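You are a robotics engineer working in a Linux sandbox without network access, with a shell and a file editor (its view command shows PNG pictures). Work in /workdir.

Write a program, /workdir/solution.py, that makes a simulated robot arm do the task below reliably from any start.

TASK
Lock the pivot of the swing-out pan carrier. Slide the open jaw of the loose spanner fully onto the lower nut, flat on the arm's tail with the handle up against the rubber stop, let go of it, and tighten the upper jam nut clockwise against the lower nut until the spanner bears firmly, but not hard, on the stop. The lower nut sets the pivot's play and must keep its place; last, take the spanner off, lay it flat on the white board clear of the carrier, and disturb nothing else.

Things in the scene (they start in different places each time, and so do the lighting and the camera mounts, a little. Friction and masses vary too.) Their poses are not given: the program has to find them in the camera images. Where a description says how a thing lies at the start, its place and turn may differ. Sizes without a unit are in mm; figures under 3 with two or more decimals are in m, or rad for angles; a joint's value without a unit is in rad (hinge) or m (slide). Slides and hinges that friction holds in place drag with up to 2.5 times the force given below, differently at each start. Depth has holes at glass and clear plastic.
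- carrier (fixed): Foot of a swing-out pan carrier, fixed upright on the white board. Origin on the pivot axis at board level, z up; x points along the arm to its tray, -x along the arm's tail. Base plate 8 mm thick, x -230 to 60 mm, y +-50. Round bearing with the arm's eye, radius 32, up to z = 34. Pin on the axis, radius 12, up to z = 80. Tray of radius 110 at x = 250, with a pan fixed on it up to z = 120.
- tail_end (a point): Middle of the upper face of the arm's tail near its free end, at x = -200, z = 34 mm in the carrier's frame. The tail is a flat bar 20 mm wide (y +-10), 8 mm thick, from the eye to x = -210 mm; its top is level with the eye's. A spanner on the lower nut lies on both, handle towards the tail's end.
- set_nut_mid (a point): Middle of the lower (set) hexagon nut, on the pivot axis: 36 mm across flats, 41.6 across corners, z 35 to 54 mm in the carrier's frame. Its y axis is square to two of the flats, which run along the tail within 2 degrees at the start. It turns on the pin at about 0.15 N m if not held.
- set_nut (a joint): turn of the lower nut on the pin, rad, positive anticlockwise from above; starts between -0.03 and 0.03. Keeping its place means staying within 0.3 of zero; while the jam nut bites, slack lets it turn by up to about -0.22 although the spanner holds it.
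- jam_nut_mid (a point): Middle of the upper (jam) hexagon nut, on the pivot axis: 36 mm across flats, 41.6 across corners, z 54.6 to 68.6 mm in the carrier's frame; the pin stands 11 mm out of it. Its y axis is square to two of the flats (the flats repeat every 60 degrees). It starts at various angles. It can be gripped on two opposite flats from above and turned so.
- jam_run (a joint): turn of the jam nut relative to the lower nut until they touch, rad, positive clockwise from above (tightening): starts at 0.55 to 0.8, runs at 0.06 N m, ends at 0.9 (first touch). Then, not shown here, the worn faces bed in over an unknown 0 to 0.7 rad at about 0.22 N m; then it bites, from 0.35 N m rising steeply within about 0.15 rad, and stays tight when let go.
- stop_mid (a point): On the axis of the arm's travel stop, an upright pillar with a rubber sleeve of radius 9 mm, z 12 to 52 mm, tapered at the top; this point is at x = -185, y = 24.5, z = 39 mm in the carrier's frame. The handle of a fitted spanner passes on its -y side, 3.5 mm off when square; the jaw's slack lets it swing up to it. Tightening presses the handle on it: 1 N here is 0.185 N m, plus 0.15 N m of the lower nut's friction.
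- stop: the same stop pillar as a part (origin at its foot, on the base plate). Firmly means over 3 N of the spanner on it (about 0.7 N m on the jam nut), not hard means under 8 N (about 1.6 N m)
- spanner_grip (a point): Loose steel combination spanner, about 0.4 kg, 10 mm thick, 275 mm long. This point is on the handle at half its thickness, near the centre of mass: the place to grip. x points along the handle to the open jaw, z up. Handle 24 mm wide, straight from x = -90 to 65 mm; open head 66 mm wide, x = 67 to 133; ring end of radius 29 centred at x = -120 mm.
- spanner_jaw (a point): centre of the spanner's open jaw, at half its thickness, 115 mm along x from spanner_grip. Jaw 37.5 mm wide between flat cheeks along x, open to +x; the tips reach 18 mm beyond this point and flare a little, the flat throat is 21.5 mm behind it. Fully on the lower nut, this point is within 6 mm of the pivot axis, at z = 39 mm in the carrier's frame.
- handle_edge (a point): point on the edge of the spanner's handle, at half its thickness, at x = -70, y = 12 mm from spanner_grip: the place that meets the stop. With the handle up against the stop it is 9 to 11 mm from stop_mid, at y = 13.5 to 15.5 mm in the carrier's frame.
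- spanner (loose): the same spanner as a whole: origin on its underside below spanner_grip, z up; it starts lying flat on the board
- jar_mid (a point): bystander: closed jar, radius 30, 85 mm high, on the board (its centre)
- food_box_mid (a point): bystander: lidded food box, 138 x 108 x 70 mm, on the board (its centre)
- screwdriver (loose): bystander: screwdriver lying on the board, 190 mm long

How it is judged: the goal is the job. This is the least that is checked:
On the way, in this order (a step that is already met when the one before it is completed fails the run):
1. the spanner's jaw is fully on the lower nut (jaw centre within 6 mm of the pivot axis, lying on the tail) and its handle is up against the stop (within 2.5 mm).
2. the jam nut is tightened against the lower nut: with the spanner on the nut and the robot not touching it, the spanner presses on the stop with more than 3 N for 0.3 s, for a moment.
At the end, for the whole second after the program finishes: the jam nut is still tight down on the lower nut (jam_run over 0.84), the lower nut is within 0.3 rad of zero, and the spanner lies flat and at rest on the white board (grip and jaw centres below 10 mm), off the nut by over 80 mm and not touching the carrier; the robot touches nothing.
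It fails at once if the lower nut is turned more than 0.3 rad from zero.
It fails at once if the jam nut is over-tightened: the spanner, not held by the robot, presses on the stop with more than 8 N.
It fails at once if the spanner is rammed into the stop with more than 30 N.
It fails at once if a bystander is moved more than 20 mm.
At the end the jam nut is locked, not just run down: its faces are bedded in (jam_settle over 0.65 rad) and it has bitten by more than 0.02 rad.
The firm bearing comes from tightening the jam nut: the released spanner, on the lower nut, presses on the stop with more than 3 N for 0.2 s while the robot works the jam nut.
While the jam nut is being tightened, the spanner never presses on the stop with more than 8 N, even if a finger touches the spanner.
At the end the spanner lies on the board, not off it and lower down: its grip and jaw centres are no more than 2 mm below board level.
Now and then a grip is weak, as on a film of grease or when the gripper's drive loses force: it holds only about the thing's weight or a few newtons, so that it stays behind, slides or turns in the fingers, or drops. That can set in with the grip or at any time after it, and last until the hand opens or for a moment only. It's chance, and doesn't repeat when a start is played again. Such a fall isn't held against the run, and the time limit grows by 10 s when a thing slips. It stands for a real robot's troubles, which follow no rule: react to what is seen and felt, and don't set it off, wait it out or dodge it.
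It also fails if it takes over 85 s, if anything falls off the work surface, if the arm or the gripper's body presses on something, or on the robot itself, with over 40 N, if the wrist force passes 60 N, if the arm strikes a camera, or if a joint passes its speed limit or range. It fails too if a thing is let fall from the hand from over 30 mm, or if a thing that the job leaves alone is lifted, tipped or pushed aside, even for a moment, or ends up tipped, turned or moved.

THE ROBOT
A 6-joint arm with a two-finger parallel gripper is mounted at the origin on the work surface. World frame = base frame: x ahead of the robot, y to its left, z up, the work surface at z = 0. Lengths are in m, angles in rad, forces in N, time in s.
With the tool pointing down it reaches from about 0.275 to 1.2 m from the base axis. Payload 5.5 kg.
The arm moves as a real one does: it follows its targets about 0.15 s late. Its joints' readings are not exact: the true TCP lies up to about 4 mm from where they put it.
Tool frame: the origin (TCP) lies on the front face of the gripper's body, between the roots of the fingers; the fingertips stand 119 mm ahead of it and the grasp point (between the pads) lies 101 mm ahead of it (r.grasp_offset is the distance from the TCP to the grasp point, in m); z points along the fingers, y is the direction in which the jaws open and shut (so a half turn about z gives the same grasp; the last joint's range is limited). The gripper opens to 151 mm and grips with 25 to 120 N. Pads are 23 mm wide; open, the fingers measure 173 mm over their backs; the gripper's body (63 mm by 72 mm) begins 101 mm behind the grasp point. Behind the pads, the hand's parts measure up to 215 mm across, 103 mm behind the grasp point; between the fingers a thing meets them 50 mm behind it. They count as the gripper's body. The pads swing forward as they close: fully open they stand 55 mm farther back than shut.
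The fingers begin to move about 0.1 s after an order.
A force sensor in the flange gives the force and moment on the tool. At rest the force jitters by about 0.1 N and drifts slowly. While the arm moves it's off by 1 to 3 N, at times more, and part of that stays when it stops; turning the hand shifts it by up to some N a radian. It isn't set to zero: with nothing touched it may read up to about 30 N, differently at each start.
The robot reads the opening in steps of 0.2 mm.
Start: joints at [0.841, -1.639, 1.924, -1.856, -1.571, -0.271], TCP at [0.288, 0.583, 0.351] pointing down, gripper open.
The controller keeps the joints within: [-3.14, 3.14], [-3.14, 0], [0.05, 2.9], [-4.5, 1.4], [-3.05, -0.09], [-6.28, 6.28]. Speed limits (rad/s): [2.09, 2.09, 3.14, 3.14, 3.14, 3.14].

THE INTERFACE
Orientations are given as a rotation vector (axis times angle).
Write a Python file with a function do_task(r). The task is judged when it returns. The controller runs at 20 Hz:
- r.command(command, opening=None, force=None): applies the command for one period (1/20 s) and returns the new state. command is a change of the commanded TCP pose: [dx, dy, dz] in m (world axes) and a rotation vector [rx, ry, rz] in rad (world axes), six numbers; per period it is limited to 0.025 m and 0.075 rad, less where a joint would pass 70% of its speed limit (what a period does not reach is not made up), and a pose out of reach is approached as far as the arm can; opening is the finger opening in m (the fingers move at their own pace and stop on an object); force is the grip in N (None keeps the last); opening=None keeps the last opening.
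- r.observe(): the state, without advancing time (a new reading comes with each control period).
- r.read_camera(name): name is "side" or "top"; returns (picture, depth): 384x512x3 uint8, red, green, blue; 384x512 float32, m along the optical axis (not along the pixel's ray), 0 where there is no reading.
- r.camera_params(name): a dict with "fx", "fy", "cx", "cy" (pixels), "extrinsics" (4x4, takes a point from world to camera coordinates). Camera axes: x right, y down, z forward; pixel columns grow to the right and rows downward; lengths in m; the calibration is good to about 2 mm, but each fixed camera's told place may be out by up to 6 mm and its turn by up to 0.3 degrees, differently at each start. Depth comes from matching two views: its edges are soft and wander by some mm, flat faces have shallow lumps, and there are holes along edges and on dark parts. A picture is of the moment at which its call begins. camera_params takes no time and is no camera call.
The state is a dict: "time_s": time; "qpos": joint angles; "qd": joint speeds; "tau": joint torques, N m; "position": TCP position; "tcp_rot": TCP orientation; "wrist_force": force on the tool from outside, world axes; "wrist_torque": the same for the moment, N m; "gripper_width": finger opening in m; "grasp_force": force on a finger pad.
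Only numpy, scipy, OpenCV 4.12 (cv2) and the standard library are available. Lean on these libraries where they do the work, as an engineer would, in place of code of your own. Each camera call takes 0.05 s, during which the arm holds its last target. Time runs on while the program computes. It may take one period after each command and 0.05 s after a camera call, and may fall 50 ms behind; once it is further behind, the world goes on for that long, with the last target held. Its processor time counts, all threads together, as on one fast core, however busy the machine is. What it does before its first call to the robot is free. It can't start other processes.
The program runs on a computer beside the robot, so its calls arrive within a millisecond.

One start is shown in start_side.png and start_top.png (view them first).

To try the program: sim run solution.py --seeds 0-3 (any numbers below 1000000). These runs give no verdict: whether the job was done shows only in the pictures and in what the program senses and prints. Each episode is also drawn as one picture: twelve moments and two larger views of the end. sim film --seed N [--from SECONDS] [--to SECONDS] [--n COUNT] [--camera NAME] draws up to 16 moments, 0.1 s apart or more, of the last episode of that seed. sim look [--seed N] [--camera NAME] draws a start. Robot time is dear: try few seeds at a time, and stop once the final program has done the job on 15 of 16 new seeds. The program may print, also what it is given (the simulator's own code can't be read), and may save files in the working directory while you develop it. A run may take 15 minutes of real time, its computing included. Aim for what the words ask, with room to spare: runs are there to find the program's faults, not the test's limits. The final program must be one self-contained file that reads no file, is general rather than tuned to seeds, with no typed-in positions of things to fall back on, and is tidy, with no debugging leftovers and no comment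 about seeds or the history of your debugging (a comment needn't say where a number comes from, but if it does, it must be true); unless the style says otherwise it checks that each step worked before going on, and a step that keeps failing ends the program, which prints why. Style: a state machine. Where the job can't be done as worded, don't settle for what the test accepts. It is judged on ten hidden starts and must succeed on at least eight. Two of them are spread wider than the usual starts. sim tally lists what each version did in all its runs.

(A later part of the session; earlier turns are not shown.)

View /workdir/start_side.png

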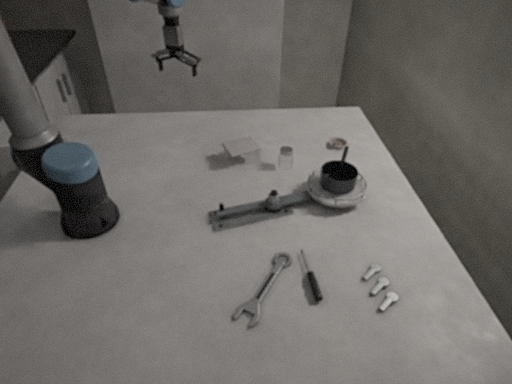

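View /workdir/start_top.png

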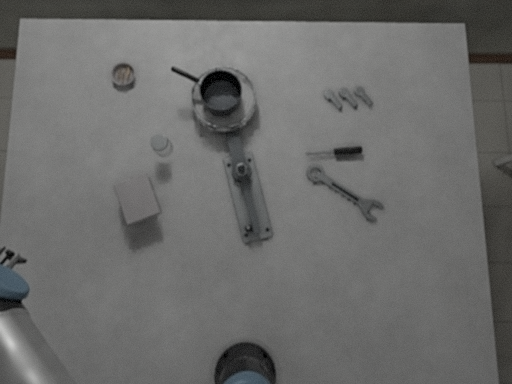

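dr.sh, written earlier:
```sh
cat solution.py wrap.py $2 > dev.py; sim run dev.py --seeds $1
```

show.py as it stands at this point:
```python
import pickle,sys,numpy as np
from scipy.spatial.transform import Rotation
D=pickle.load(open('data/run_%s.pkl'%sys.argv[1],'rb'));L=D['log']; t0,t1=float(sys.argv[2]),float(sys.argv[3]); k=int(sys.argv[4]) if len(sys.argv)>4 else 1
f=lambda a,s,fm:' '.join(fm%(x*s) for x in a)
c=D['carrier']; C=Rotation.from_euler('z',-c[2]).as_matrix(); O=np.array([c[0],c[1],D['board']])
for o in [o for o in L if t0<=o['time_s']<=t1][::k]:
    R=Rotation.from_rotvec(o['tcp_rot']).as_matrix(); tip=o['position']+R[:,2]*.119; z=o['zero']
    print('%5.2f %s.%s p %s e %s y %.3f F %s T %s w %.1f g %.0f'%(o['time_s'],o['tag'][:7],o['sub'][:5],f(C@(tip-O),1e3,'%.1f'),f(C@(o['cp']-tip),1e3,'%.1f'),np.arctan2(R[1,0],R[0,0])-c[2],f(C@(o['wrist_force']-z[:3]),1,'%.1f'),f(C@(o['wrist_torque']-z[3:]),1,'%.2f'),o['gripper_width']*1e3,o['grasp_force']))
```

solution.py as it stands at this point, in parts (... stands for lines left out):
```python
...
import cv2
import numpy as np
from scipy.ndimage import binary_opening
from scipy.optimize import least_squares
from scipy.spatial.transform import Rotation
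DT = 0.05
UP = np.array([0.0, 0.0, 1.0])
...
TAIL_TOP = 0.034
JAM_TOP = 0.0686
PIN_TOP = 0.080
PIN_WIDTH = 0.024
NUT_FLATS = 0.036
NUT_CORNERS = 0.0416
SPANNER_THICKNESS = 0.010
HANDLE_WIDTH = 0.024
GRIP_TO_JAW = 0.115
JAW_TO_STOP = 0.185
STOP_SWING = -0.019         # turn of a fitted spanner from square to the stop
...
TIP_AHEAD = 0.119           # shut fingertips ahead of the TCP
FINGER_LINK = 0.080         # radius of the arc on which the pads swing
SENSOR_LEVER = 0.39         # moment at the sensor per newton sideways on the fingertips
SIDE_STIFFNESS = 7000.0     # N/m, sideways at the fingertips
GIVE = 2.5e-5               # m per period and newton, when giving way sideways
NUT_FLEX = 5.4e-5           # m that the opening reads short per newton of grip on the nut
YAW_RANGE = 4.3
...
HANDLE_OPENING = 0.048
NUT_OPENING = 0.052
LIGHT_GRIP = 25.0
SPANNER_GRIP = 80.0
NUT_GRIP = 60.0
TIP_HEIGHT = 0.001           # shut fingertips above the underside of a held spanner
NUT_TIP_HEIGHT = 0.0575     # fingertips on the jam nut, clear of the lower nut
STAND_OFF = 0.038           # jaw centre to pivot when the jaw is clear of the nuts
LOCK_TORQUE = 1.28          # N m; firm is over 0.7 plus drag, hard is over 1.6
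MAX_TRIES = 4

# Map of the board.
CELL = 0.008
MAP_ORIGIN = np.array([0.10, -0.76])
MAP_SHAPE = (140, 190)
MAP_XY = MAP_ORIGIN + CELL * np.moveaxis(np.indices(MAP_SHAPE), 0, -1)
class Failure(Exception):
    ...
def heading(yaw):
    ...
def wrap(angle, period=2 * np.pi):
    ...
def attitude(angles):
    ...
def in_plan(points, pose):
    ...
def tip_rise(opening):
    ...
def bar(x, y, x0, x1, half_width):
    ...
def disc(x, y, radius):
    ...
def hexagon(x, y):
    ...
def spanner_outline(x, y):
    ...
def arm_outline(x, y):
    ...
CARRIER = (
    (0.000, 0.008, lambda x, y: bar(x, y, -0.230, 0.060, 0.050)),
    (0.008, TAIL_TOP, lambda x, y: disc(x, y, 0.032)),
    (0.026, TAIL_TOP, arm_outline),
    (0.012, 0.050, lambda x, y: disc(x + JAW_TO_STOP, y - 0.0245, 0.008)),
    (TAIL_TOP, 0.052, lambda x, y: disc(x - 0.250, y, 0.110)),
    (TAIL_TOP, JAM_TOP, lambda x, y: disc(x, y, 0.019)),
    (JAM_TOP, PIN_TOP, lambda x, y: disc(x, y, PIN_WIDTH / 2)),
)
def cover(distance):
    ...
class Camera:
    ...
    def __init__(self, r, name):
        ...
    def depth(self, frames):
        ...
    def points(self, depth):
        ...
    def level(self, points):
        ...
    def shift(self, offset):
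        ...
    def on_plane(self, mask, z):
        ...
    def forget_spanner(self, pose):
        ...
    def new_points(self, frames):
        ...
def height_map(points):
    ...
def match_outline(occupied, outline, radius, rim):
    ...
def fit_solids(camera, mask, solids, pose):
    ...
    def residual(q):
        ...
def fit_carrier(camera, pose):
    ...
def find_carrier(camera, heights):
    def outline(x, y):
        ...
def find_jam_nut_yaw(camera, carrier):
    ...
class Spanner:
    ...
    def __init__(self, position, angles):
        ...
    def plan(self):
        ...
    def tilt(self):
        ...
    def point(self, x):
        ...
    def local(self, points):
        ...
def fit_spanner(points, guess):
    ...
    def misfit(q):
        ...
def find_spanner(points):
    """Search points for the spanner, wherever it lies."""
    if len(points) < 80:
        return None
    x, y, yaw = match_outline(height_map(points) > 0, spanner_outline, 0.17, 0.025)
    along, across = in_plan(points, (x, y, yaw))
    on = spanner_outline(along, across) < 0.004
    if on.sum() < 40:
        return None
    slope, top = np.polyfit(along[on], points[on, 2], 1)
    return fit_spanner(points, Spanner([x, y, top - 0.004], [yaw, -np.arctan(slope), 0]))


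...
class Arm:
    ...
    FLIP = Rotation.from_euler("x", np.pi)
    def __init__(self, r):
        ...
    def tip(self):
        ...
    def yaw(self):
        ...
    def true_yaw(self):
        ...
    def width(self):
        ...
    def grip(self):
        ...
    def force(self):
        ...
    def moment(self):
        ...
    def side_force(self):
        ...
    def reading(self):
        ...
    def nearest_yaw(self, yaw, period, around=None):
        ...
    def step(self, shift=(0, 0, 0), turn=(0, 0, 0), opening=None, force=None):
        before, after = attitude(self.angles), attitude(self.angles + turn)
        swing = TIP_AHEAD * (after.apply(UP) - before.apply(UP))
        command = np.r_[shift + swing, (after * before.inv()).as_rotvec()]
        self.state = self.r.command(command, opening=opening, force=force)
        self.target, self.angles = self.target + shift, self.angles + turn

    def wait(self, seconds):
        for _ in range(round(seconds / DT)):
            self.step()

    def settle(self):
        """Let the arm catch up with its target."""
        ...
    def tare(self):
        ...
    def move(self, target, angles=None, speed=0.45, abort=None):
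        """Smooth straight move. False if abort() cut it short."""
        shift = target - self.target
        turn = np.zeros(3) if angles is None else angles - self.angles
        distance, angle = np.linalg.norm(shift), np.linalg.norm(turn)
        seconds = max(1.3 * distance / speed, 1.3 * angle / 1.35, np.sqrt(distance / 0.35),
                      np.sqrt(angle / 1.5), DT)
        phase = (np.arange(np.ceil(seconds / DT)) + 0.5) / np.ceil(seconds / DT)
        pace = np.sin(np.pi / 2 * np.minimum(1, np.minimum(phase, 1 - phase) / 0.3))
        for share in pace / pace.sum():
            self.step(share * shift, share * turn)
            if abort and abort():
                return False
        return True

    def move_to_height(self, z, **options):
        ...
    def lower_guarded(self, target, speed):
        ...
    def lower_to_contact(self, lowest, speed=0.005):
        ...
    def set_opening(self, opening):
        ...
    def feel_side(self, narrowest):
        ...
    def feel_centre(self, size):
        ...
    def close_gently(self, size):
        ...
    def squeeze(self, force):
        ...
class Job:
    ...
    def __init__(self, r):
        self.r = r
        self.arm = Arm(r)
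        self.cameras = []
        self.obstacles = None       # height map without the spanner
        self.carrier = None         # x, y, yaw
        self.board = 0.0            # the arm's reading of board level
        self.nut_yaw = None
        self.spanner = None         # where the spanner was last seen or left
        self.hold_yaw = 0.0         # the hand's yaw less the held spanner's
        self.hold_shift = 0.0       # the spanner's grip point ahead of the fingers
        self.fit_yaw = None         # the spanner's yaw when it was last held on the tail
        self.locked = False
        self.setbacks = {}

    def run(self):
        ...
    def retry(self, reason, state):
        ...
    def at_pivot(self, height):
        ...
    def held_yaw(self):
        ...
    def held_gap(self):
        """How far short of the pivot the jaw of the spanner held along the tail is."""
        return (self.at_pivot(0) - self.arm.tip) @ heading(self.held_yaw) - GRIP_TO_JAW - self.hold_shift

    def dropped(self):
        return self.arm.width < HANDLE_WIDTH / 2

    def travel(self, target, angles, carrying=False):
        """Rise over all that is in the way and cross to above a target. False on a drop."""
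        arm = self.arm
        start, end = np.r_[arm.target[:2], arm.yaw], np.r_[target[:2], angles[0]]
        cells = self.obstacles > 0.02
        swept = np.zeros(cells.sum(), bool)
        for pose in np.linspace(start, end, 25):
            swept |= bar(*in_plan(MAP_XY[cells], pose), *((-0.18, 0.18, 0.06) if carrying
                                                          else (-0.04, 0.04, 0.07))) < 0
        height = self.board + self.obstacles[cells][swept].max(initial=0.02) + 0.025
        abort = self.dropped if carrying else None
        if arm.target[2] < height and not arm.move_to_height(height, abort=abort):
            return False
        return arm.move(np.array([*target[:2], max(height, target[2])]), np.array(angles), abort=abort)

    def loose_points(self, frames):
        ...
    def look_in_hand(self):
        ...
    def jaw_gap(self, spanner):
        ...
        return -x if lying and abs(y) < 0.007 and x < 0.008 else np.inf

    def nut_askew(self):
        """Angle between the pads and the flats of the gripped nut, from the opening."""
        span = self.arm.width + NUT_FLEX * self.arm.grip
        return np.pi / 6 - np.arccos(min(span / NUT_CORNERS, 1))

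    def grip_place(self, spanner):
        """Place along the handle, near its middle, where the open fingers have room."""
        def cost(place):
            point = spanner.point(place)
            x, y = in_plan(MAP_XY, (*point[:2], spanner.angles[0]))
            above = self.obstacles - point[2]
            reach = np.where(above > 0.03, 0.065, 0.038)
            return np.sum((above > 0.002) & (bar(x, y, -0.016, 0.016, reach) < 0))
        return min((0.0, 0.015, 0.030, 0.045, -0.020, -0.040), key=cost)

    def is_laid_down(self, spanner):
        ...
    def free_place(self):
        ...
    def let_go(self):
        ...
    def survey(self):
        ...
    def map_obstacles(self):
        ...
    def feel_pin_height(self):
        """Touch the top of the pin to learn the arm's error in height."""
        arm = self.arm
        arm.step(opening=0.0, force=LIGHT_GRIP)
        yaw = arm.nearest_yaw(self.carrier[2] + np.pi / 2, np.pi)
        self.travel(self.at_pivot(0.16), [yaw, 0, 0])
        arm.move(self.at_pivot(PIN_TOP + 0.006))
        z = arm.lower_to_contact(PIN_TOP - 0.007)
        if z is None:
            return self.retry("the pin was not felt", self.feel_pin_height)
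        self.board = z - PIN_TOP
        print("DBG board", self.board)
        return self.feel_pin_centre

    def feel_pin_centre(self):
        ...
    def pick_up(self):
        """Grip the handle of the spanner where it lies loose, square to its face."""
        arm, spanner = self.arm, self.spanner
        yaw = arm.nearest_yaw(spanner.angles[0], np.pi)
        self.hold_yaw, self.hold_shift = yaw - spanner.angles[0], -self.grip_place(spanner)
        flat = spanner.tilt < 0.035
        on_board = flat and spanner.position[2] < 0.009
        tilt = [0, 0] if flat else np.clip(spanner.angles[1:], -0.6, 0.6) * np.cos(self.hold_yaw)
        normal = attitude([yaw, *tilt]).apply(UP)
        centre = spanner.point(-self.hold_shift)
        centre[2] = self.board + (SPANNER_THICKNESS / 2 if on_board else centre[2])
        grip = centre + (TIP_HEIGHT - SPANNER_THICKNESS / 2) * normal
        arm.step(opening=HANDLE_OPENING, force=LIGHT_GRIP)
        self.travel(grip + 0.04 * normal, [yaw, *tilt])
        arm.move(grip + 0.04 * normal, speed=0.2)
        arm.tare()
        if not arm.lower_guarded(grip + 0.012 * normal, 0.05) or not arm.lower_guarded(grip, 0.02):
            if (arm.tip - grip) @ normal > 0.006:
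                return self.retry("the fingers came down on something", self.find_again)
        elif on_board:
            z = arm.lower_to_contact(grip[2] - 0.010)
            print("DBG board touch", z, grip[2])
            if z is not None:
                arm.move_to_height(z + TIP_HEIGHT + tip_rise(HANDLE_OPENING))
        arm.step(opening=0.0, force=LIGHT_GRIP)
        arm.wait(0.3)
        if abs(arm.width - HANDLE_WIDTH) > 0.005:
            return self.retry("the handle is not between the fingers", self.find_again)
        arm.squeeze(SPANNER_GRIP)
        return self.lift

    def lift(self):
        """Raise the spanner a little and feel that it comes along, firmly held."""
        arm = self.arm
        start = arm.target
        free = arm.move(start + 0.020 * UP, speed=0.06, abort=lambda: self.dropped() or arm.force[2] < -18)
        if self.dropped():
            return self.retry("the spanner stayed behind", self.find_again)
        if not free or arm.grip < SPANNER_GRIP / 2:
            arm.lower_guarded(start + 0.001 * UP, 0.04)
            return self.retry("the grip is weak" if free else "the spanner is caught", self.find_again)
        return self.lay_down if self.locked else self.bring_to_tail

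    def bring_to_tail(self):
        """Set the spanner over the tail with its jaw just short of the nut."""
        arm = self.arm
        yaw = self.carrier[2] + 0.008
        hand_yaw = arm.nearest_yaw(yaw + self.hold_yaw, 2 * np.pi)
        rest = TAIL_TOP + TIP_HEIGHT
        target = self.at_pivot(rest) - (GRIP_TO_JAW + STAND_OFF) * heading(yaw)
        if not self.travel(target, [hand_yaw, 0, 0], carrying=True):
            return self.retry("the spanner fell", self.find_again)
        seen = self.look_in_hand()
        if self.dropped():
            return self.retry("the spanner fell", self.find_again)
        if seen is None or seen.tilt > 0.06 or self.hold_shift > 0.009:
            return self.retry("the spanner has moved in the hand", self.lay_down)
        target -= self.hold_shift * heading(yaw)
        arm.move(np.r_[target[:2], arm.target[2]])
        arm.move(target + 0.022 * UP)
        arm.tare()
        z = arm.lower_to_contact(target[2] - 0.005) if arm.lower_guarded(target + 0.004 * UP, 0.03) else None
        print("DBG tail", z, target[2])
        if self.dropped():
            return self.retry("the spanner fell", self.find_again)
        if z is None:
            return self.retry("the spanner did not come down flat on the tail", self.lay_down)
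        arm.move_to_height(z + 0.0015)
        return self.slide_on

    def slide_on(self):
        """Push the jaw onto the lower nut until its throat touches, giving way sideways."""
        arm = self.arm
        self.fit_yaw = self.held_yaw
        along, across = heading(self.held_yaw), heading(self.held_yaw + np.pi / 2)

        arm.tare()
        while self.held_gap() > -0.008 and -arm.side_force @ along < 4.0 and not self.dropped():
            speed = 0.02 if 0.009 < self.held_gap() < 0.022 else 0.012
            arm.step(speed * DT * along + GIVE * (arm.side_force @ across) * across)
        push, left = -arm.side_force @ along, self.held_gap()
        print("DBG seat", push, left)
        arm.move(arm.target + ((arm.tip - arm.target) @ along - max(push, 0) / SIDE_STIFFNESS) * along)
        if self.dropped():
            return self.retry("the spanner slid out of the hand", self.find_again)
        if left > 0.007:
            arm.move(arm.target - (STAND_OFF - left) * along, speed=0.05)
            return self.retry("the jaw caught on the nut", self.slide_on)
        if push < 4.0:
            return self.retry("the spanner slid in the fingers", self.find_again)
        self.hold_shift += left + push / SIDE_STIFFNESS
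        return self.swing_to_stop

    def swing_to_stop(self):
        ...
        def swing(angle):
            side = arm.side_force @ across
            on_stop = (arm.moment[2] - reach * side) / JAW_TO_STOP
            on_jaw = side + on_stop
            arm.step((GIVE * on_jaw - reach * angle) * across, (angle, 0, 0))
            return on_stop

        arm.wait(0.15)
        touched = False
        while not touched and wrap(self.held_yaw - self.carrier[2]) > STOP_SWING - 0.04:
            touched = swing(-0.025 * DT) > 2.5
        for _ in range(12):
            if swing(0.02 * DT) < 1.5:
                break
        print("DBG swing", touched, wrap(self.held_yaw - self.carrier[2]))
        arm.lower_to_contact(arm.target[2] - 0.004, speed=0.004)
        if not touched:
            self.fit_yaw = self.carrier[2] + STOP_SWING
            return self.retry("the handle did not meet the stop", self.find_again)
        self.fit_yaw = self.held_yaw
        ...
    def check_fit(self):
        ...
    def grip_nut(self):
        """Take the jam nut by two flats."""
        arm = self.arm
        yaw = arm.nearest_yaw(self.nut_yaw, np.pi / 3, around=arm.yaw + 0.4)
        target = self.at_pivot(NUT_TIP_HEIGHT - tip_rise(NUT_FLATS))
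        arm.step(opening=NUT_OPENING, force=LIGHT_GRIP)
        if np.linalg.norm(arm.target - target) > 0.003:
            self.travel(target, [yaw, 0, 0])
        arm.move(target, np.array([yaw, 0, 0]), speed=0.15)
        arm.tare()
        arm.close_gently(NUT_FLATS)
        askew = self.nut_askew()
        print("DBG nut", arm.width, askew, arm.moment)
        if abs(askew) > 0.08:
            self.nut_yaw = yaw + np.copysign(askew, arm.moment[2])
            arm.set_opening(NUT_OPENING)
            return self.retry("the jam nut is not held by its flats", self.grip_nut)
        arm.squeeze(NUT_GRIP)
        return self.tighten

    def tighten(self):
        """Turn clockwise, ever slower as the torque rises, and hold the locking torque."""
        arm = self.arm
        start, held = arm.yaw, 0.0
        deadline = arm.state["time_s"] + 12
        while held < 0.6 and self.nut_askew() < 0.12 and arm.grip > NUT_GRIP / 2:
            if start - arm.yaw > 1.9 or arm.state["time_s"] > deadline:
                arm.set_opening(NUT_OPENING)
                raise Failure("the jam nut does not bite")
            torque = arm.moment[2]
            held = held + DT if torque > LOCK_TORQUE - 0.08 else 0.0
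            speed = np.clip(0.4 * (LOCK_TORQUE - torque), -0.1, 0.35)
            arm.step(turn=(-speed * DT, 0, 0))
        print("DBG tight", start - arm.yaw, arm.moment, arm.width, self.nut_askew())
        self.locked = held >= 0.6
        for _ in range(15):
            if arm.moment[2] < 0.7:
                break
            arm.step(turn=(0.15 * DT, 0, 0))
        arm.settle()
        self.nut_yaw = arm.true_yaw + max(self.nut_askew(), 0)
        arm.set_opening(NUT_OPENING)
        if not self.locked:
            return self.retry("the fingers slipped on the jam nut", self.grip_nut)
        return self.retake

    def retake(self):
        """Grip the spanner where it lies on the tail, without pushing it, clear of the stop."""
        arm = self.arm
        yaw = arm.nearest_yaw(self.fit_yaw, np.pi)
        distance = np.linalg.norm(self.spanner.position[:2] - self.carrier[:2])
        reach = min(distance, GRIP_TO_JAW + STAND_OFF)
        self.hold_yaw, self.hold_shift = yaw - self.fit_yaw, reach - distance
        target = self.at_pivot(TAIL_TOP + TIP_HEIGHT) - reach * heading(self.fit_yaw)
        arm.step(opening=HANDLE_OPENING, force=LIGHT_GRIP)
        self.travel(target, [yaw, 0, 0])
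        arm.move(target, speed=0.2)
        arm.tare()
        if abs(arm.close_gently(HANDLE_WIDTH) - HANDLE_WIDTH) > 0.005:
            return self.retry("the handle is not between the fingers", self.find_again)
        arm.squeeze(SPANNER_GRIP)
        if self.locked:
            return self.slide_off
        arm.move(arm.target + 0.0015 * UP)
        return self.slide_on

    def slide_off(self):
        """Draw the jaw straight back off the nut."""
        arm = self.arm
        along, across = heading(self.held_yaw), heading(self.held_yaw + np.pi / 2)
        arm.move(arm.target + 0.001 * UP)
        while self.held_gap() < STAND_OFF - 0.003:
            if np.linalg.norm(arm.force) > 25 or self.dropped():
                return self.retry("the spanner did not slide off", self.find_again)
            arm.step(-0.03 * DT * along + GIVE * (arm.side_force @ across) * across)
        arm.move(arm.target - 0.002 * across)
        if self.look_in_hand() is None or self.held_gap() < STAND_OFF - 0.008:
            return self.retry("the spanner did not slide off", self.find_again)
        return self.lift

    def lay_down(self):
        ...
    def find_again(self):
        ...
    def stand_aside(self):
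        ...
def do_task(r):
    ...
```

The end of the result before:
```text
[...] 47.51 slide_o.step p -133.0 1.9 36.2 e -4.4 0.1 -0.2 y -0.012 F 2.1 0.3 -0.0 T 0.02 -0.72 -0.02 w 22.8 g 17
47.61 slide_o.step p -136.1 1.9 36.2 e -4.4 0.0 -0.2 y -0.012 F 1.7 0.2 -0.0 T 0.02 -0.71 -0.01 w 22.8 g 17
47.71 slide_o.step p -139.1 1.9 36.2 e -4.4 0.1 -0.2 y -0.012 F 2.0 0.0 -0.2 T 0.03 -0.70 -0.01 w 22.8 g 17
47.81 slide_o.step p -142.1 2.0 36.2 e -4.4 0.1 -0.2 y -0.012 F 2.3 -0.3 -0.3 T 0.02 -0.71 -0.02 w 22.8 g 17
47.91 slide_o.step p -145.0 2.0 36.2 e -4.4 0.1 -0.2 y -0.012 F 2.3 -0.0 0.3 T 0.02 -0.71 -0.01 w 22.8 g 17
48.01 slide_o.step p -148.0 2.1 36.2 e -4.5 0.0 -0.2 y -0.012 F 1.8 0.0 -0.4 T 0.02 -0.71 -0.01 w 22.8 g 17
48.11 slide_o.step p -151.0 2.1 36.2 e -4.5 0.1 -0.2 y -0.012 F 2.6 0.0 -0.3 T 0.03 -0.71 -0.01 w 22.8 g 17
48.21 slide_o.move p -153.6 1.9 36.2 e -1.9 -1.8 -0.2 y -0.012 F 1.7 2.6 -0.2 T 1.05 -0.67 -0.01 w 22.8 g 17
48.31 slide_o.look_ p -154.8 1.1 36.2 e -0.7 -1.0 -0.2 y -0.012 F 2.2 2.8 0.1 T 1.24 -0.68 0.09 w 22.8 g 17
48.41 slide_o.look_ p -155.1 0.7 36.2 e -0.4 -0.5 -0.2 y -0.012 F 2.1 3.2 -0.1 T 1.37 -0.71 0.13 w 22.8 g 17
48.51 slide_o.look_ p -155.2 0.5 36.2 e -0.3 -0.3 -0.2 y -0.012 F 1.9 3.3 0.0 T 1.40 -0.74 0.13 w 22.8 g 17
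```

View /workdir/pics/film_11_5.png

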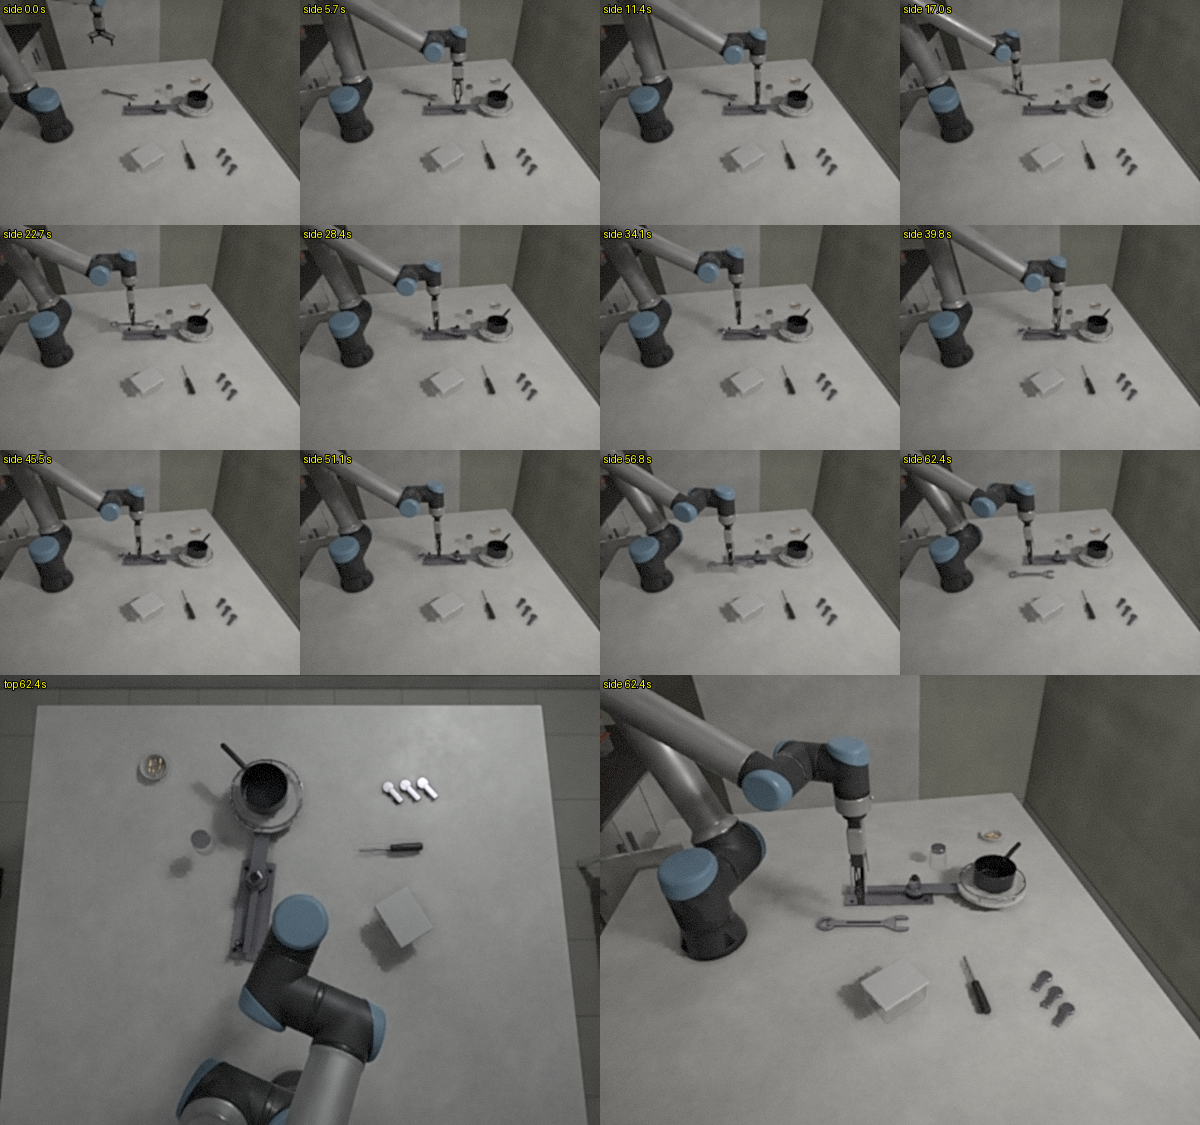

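```bash
cd /workdir; cat > bias.py <<'E'
import pickle,sys,numpy as np,cv2
from scipy.spatial.transform import Rotation
ims=[]
for n in sys.argv[1:]:
    L=pickle.load(open('data/run_%s.pkl'%n,'rb'))['log']
    y=np.unwrap([np.arctan2(*Rotation.from_rotvec(o['tcp_rot']).as_matrix()[1::-1,0]) for o in L]); T=np.array([o['wrist_torque'][2] for o in L]); t=np.array([o['time_s'] for o in L]); q6=np.array([o['qpos'][5] for o in L])
    free=np.array([o['grasp_force']<.1 for o in L]); m=np.median(T[free])
    im=np.full((300,1800,3),255,'u1')
    for k in range(-6,7): cv2.line(im,(0,150-k*20),(1800,150-k*20),(225,)*3)
    col=cv2.applyColorMap((t/t.max()*255).astype('u1')[:,None],cv2.COLORMAP_JET)[:,0]
    for i in np.where(free)[0]:
        c=tuple(map(int,col[i])); v=int(150-(T[i]-m)*200)
        cv2.circle(im,(int(300+y[i]*75),v),1,c,-1); cv2.circle(im,(int(900+q6[i]*75),v),1,c,-1); cv2.circle(im,(int(1200+t[i]*9),v),1,c,-1)
    cv2.putText(im,n+' vs yaw | q6 | t',(5,15),0,.5,0); ims.append(im)
cv2.imwrite('pics/bias.png',np.vstack(ims))
E
python3 bias.py 06418 06864 08274 29334 27943; python3 show.py 08274 40.8 43.4 1 | cut -d' ' -f1,12-
```

View /workdir/pics/bias.png

```text
40.81 -0.604 F -2.8 -4.2 11.6 T -0.73 2.08 1.11 w 32.8 g 61
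40.86 -0.609 F -2.7 -4.3 11.6 T -0.73 2.08 1.13 w 32.8 g 61
40.91 -0.613 F -3.3 -3.9 11.9 T -0.74 2.09 1.15 w 32.8 g 61
40.96 -0.617 F -2.8 -4.4 11.6 T -0.74 2.08 1.17 w 32.8 g 61
41.01 -0.621 F -2.8 -4.5 11.8 T -0.73 2.17 1.08 w 32.8 g 61
41.06 -0.624 F -2.7 -4.1 12.0 T -0.75 2.14 1.18 w 32.8 g 61
41.11 -0.627 F -3.2 -3.9 11.9 T -0.75 2.13 1.19 w 32.8 g 61
41.16 -0.629 F -2.6 -4.1 11.9 T -0.75 2.13 1.19 w 32.8 g 61
41.21 -0.632 F -2.9 -3.9 11.8 T -0.75 2.12 1.21 w 32.8 g 61
41.26 -0.634 F -2.8 -4.0 11.8 T -0.76 2.12 1.21 w 32.8 g 61
41.31 -0.636 F -2.7 -4.2 11.8 T -0.76 2.12 1.23 w 32.8 g 61
41.36 -0.638 F -2.8 -4.1 11.6 T -0.76 2.13 1.23 w 32.8 g 61
41.41 -0.639 F -2.7 -4.2 12.0 T -0.76 2.12 1.24 w 32.8 g 61
41.46 -0.640 F -2.5 -4.2 11.8 T -0.75 2.13 1.25 w 32.8 g 61
41.51 -0.642 F -2.5 -4.1 11.7 T -0.76 2.12 1.25 w 32.8 g 61
41.56 -0.642 F -2.8 -4.2 11.7 T -0.76 2.12 1.26 w 32.8 g 61
41.61 -0.643 F -2.7 -4.1 11.6 T -0.77 2.12 1.26 w 32.8 g 61
41.66 -0.644 F -3.1 -4.0 11.6 T -0.72 2.16 1.01 w 32.8 g 61
41.71 -0.645 F -2.8 -3.9 11.7 T -0.74 2.17 1.06 w 32.8 g 61
41.76 -0.646 F -2.7 -3.9 12.0 T -0.75 2.17 1.18 w 32.8 g 61
41.81 -0.649 F -2.6 -4.0 11.5 T -0.76 2.16 1.27 w 32.8 g 61
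41.86 -0.652 F -3.0 -4.2 11.8 T -0.77 2.17 1.28 w 32.8 g 61
41.91 -0.654 F -3.2 -4.0 11.8 T -0.78 2.17 1.29 w 32.8 g 61
41.96 -0.655 F -2.9 -4.2 11.5 T -0.77 2.16 1.30 w 32.8 g 61
42.01 -0.656 F -2.9 -4.2 11.9 T -0.77 2.17 1.30 w 32.8 g 61
42.06 -0.656 F -3.1 -4.0 11.7 T -0.77 2.16 1.30 w 32.8 g 61
42.11 -0.656 F -2.9 -4.1 11.7 T -0.78 2.17 1.30 w 32.8 g 61
42.16 -0.656 F -2.8 -4.3 11.7 T -0.77 2.17 1.25 w 32.8 g 61
42.21 -0.656 F -3.0 -4.2 12.0 T -0.76 2.17 1.22 w 32.8 g 61
42.26 -0.656 F -2.9 -4.1 11.8 T -0.76 2.17 1.22 w 32.8 g 61
42.31 -0.656 F -3.2 -4.3 11.8 T -0.78 2.17 1.30 w 32.8 g 61
42.36 -0.657 F -3.2 -4.1 11.7 T -0.78 2.17 1.31 w 32.8 g 61
42.41 -0.657 F -3.0 -4.2 11.5 T -0.79 2.17 1.31 w 32.8 g 61
42.46 -0.657 F -3.2 -4.1 11.4 T -0.78 2.17 1.24 w 32.8 g 61
42.51 -0.655 F -3.3 -4.0 11.7 T -0.76 2.17 1.03 w 32.8 g 61
42.56 -0.651 F -3.4 -3.9 11.9 T -0.73 2.18 0.89 w 32.8 g 61
42.61 -0.646 F -3.2 -3.9 11.8 T -0.72 2.19 0.78 w 32.8 g 61
42.66 -0.640 F -3.3 -4.0 11.7 T -0.69 2.19 0.65 w 32.8 g 61
42.71 -0.633 F -3.2 -4.0 11.9 T -0.68 2.19 0.60 w 32.8 g 61
42.76 -0.628 F -3.1 -3.6 11.8 T -0.66 2.18 0.57 w 32.8 g 61
42.81 -0.625 F -3.5 -3.8 11.7 T -0.65 2.18 0.56 w 32.8 g 61
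42.86 -0.623 F -3.3 -3.6 11.5 T -0.65 2.18 0.55 w 32.8 g 61
42.91 -0.622 F -2.9 -3.7 11.4 T -0.66 2.18 0.55 w 32.8 g 61
42.96 -0.621 F -3.2 -3.5 11.7 T -0.65 2.18 0.53 w 32.8 g 61
43.01 -0.621 F -3.1 -4.0 11.4 T -0.66 2.18 0.54 w 32.8 g 61
43.06 -0.620 F -3.1 -3.6 11.3 T -0.66 2.18 0.54 w 32.8 g 61
43.11 -0.620 F -3.1 -3.9 11.4 T -0.65 2.18 0.54 w 32.8 g 61
43.16 -0.620 F -3.3 -3.7 11.4 T -0.66 2.18 0.53 w 32.8 g 61
43.21 -0.620 F -2.9 -4.0 11.6 T -0.65 2.18 0.53 w 32.8 g 61
43.26 -0.620 F -3.4 -3.7 11.8 T -0.66 2.19 0.54 w 32.8 g 61
43.31 -0.620 F 2.3 -2.7 -0.6 T -0.13 -0.06 -0.48 w 39.2 g 0
43.36 -0.621 F 2.3 -2.7 0.3 T -0.20 -0.12 -0.47 w 47.1 g 0
```

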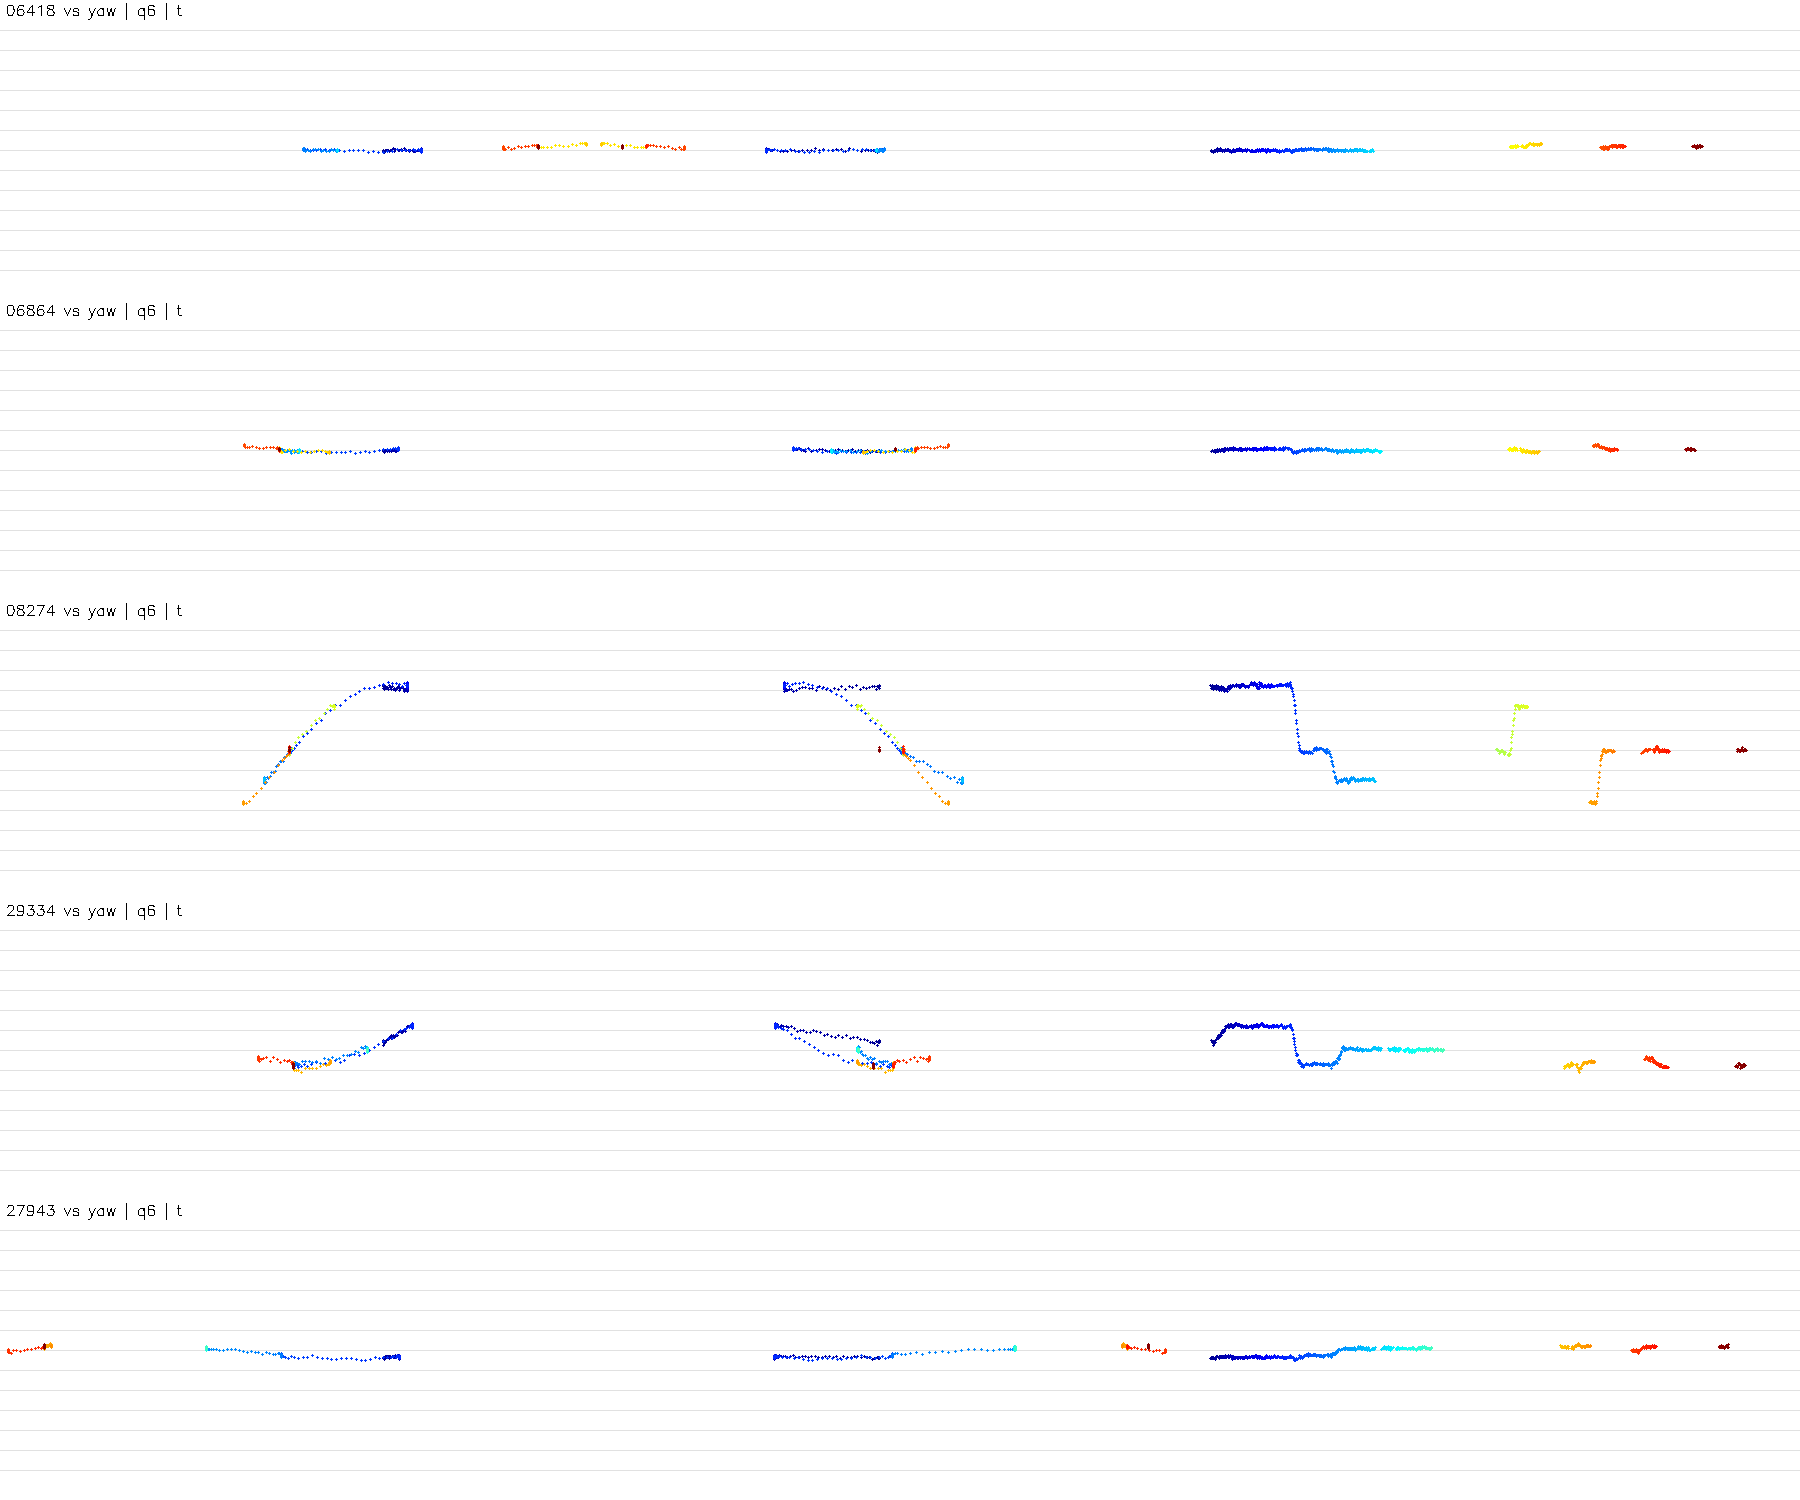

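```bash
cd /workdir; python3 - <<'E'
s=open('solution.py').read()
def rep(a,b):
    global s
    assert s.count(a)>=1,a
    s=s.replace(a,b)
def between(a,b,new):
    global s
    i=s.index(a); j=s.index(b,i); s=s[:i]+new+s[j:]
rep("LOCK_TORQUE = 1.28          # N m; firm is over 0.7 plus drag, hard is over 1.6","LOCK_TORQUE = 1.30          # N m; firm is over 0.7 plus drag, hard is over 1.6\nLONGEST_TURN = 1.7          # of the jam nut: run, bedding in, slack and bite, with a margin")
rep('''    def wait(self, seconds):''','''    def measure_torque_zero(self, target, yaw):
        """Move to a pose with nothing in the hand; the torque read on the way, against yaw."""
        samples = []
        self.settle()
        self.move(target, np.array([yaw, 0, 0]),
                  watch=lambda: samples.append((self.true_yaw, self.state["wrist_torque"][2])))
        self.tare()
        samples += [(self.true_yaw, self.zero[5])] * 5
        return np.polynomial.Polynomial.fit(*np.transpose(samples), 3)

    def wait(self, seconds):''')
s=s.replace("abort=","watch=").replace("if abort and abort():","if watch and watch():").replace("False if abort() cut it short.","watch() is called each period; if true, stop and return False.")
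rep("        abort = self.dropped if carrying else None","        watch = self.dropped if carrying else None"); rep("watch=abort","watch=watch")
rep("        self.nut_yaw = None\n","        self.nut_yaw = None\n        self.torque_zero = None     # the sensor's zero shifts as the hand turns\n")
between("        yaw = arm.nearest_yaw(self.nut_yaw","        arm.close_gently(NUT_FLATS)",'''        yaw = arm.nearest_yaw(self.nut_yaw, np.pi / 3, around=max(arm.yaw + 1.0, -2.5))
        target = self.at_pivot(NUT_TIP_HEIGHT - tip_rise(NUT_FLATS))
        arm.step(opening=NUT_OPENING, force=LIGHT_GRIP)
        self.travel(target, [yaw - LONGEST_TURN, 0, 0])
        self.torque_zero = arm.measure_torque_zero(target, yaw)
''')
rep("start - arm.yaw > 1.9 or","start - arm.yaw > LONGEST_TURN or")
rep("            torque = arm.moment[2]\n","            torque = self.nut_torque()\n")
rep("if arm.moment[2] < 0.7:","if self.nut_torque() < 0.8:")
rep('''    def grip_place(''','''    def nut_torque(self):
        return self.arm.state["wrist_torque"][2] - self.torque_zero(self.arm.true_yaw)

    def grip_place(''')
rep("        start, held = arm.yaw, 0.0\n","        start, held, torque = arm.yaw, 0.0, 0.0\n")
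rep("        self.locked = held >= 0.6\n","")
rep('''        if not self.locked:
            return self.retry("the fingers slipped on the jam nut", self.grip_nut)
''','''        if held < 0.6:
            return self.retry("the fingers slipped on the jam nut", self.grip_nut)
        arm.wait(0.1)
        torque -= self.nut_torque()
        print(f"         the jam nut was tightened to {torque:.2f} N m")
        if torque < LOCK_TORQUE - 0.2:
            return self.retry("the jam nut is not tight enough", self.grip_nut)
        self.locked = True
''')
rep('''    def travel(''','''    def grip_failing(self):
        return self.dropped() or self.arm.grip < SPANNER_GRIP / 2

    def travel(''')
between("        free = arm.move(start + 0.020","        return self.lay_down if",'''        if not arm.move(start + 0.020 * UP, speed=0.06, watch=lambda: self.grip_failing() or arm.force[2] < -18):
            reason = "the grip is weak" if self.grip_failing() else "the spanner is caught"
            if not self.dropped():
                arm.lower_guarded(start + 0.001 * UP, 0.04)
            return self.retry(reason, self.find_again)
''')
rep("seen.tilt > 0.06 or self.hold","seen.tilt > 0.10 or self.hold")
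between('''        if z is None:
            return self.retry("the spanner did not come down flat''',"        arm.move_to_height(z + 0.0015)",'''        self.fit_yaw = yaw
        if z is None or z > target[2] + 0.0022 or abs(seen.angles[1]) > 0.03:
            return self.retry("the spanner is not flat on the tail", self.find_again)
''')
rep("        self.fit_yaw = self.held_yaw\n        along, across","        along, across")
rep("        arm.squeeze(SPANNER_GRIP)\n        if self.locked:","        arm.squeeze(SPANNER_GRIP)\n        if self.grip_failing():\n            arm.set_opening(HANDLE_OPENING)\n            return self.retry(\"the grip is weak\", self.retake)\n        if self.locked:")
rep("> 25 or self.dropped():","> 25 or self.grip_failing():")
rep("        arm.move(arm.target - 0.002 * across)\n","")
rep('''self.find_again)
        return self.lift

    def lay_down''','''self.find_again)
        arm.move(arm.target - 0.002 * across)
        return self.lift

    def lay_down''')
import re
s=re.sub(r'\n *print\("DBG (faces|board|board touch|spanner|carrier)",.*','',s)
open('solution.py','w').write(s)
E
sh dr.sh 5,7,8,9 || sh dr.sh 5
```

```text
seed 5: ran (57.58 s, 0.38 s of it while the program computed)
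  peaks (forces smoothed over 0.04 s; joint_speed as a share of its limit): {'wrist_N': 24.46, 'joint_speed': 0.42}
  printed:
      0.0 s  survey
      1.1 s  feel_pin_height
      5.3 s  feel_pin_centre
    DBG offset [-0.0022  0.0038]
     13.7 s  pick_up
     19.8 s  lift
     20.3 s  bring_to_tail
    DBG hand [ 2.2557  1.7743 -2.2061] [-0.0104 -0.0038 -0.0182]
    DBG tail 0.03578024076030126 0.03479530950996519
     25.8 s  slide_on
    DBG seat 4.928274751390453 -0.003044315708132396
     29.7 s  swing_to_stop
    DBG swing True -0.01200000000000001
     33.5 s  check_fit
    DBG fit [-0.14    1.0736 -0.3436] [-0.0285 -0.0173  0.0298]
     34.2 s  grip_nut
    DBG nut 0.034853999999999996 0.010495613203853615 [ 0.0371  0.8543 -0.1468]
     38.8 s  tighten
    DBG tight 1.1304748456496763 [-0.2999  2.1862  0.8485] 0.032813 0.002767409945766741
             the jam nut was tightened to 1.29 N m
     44.7 s  retake
     47.9 s  slide_off
    DBG hand [-0.2335  2.278  -3.6522] [-0.0163 -0.0112 -0.0535]
     50.1 s  lift
     50.6 s  lay_down
     54.6 s  find_again
    DBG found [ 0.4525 -0.0062  0.0053] [-0.1449 -0.0039 -0.0001]
    DONE 56.2167
    LOG 08274
seed 7: ran (58.62 s, 0.32 s of it while the program computed)
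  peaks (forces smoothed over 0.04 s; joint_speed as a share of its limit): {'wrist_N': 24.81, 'joint_speed': 0.58}
  printed:
      0.0 s  survey
      1.1 s  feel_pin_height
      5.5 s  feel_pin_centre
    DBG offset [0.0021 0.0032]
     13.8 s  pick_up
     20.3 s  lift
     20.8 s  bring_to_tail
    DBG hand [-0.5687  0.4835 -2.0052] [ 0.0126  0.0065 -0.0096]
    DBG tail 0.035832931019488715 0.034822274651975224
     27.2 s  slide_on
    DBG seat 4.877634252885322 -0.0011155189458766797
     30.9 s  swing_to_stop
    DBG swing True -0.018250000000006317
     34.5 s  check_fit
    DBG fit [-2.8081  1.1422 -1.6636] [-0.0112 -0.0092 -0.047 ]
     35.2 s  grip_nut
    DBG nut 0.034697 0.002643652637671523 [-0.0565  0.763  -0.0714]
     39.7 s  tighten
    DBG tight 1.206188612201041 [0.2798 1.9021 1.3822] 0.032813 0.0029657672383937017
             the jam nut was tightened to 1.30 N m
     46.1 s  retake
     49.3 s  slide_off
    DBG hand [-0.5665  1.3973 -3.9361] [-0.0104 -0.0012 -0.052 ]
     51.5 s  lift
     52.0 s  lay_down
     55.7 s  find_again
    DBG found [ 0.5155 -0.0228  0.0048] [-0.1814  0.0075 -0.0124]
    DONE 57.3167
    LOG 11921
seed 8: ran (58.42 s, 0.52 s of it while the program computed)
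  peaks (forces smoothed over 0.04 s; joint_speed as a share of its limit): {'wrist_N': 22.29, 'joint_speed': 0.42}
  printed:
      0.0 s  survey
      1.3 s  feel_pin_height
      5.5 s  feel_pin_centre
    DBG offset [-0.0034  0.0061]
     13.4 s  pick_up
     19.3 s  lift
     19.7 s  bring_to_tail
    DBG hand [ 0.5111  3.604  -2.5834] [-0.0085  0.0045 -0.0215]
    DBG tail 0.03580595529587785 0.03479171695635312
     24.6 s  slide_on
    DBG seat 5.92546614874575 -0.0009679757775213186
     28.3 s  swing_to_stop
    DBG swing True -0.01100000000000012
     32.0 s  check_fit
    DBG fit [-0.4557  2.5948 -1.3112] [-0.0075 -0.0079 -0.0444]
     32.6 s  grip_nut
    DBG nut 0.034697 0.0025234997329967035 [-0.0656  0.818   0.13  ]
     37.3 s  tighten
    DBG tight 1.10705266594471 [-0.201   1.9555  1.3029] 0.032813 0.0036291553841851787
             the jam nut was tightened to 1.29 N m
     43.3 s  retake
             the grip is weak
     46.8 s  retake
     49.1 s  slide_off
    DBG hand [-0.9608  2.8714 -3.0154] [-0.0161  0.0035 -0.0307]
     51.3 s  lift
     51.8 s  lay_down
     55.5 s  find_again
    DBG found [ 0.5219 -0.014   0.0042] [ 0.1551 -0.0002  0.0109]
    DONE 57.1167
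    LOG 41250
seed 9: ran (56.53 s, 0.38 s of it while the program computed)
  peaks (forces smoothed over 0.04 s; joint_speed as a share of its limit): {'wrist_N': 27.93, 'joint_speed': 0.55}
  printed:
      0.0 s  survey
      1.1 s  feel_pin_height
      5.8 s  feel_pin_centre
    DBG offset [-0.0076 -0.0005]
     13.8 s  pick_up
     20.6 s  lift
     21.1 s  bring_to_tail
    DBG hand [ 0.0577  1.8895 -2.7457] [ 0.0036  0.0009 -0.0088]
    DBG tail 0.03576931922053872 0.03481451003211171
     27.3 s  slide_on
    DBG seat 4.172541302237522 -0.0006859623873652515
     30.9 s  swing_to_stop
    DBG swing True -0.011999999999999567
     34.8 s  check_fit
    DBG fit [ 0.9631  1.7241 -0.7657] [-0.0207 -0.0107 -0.0071]
     35.4 s  grip_nut
    DBG nut 0.034697 0.002409774955494215 [ 0.205   0.8451 -0.084 ]
     39.7 s  tighten
    DBG tight 0.4851578049432931 [0.215  1.8108 1.3614] 0.032813 0.0027814584989468427
             the jam nut was tightened to 1.29 N m
     43.6 s  retake
     46.8 s  slide_off
    DBG hand [ 1.3308  2.7076 -2.5557] [-0.0008 -0.0033 -0.0266]
     49.1 s  lift
     49.5 s  lay_down
     53.6 s  find_again
    DBG found [0.4746 0.08   0.0048] [ 0.1481 -0.0053  0.0355]
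    DONE 55.2333
    LOG 02862
seed 5 drawn, picture: /workdir/pics/film_15_5.png
seed 7 drawn, picture: /workdir/pics/film_15_7.png
seed 8 drawn, picture: /workdir/pics/film_15_8.png
seed 9 drawn, picture: /workdir/pics/film_15_9.png
4 run
```

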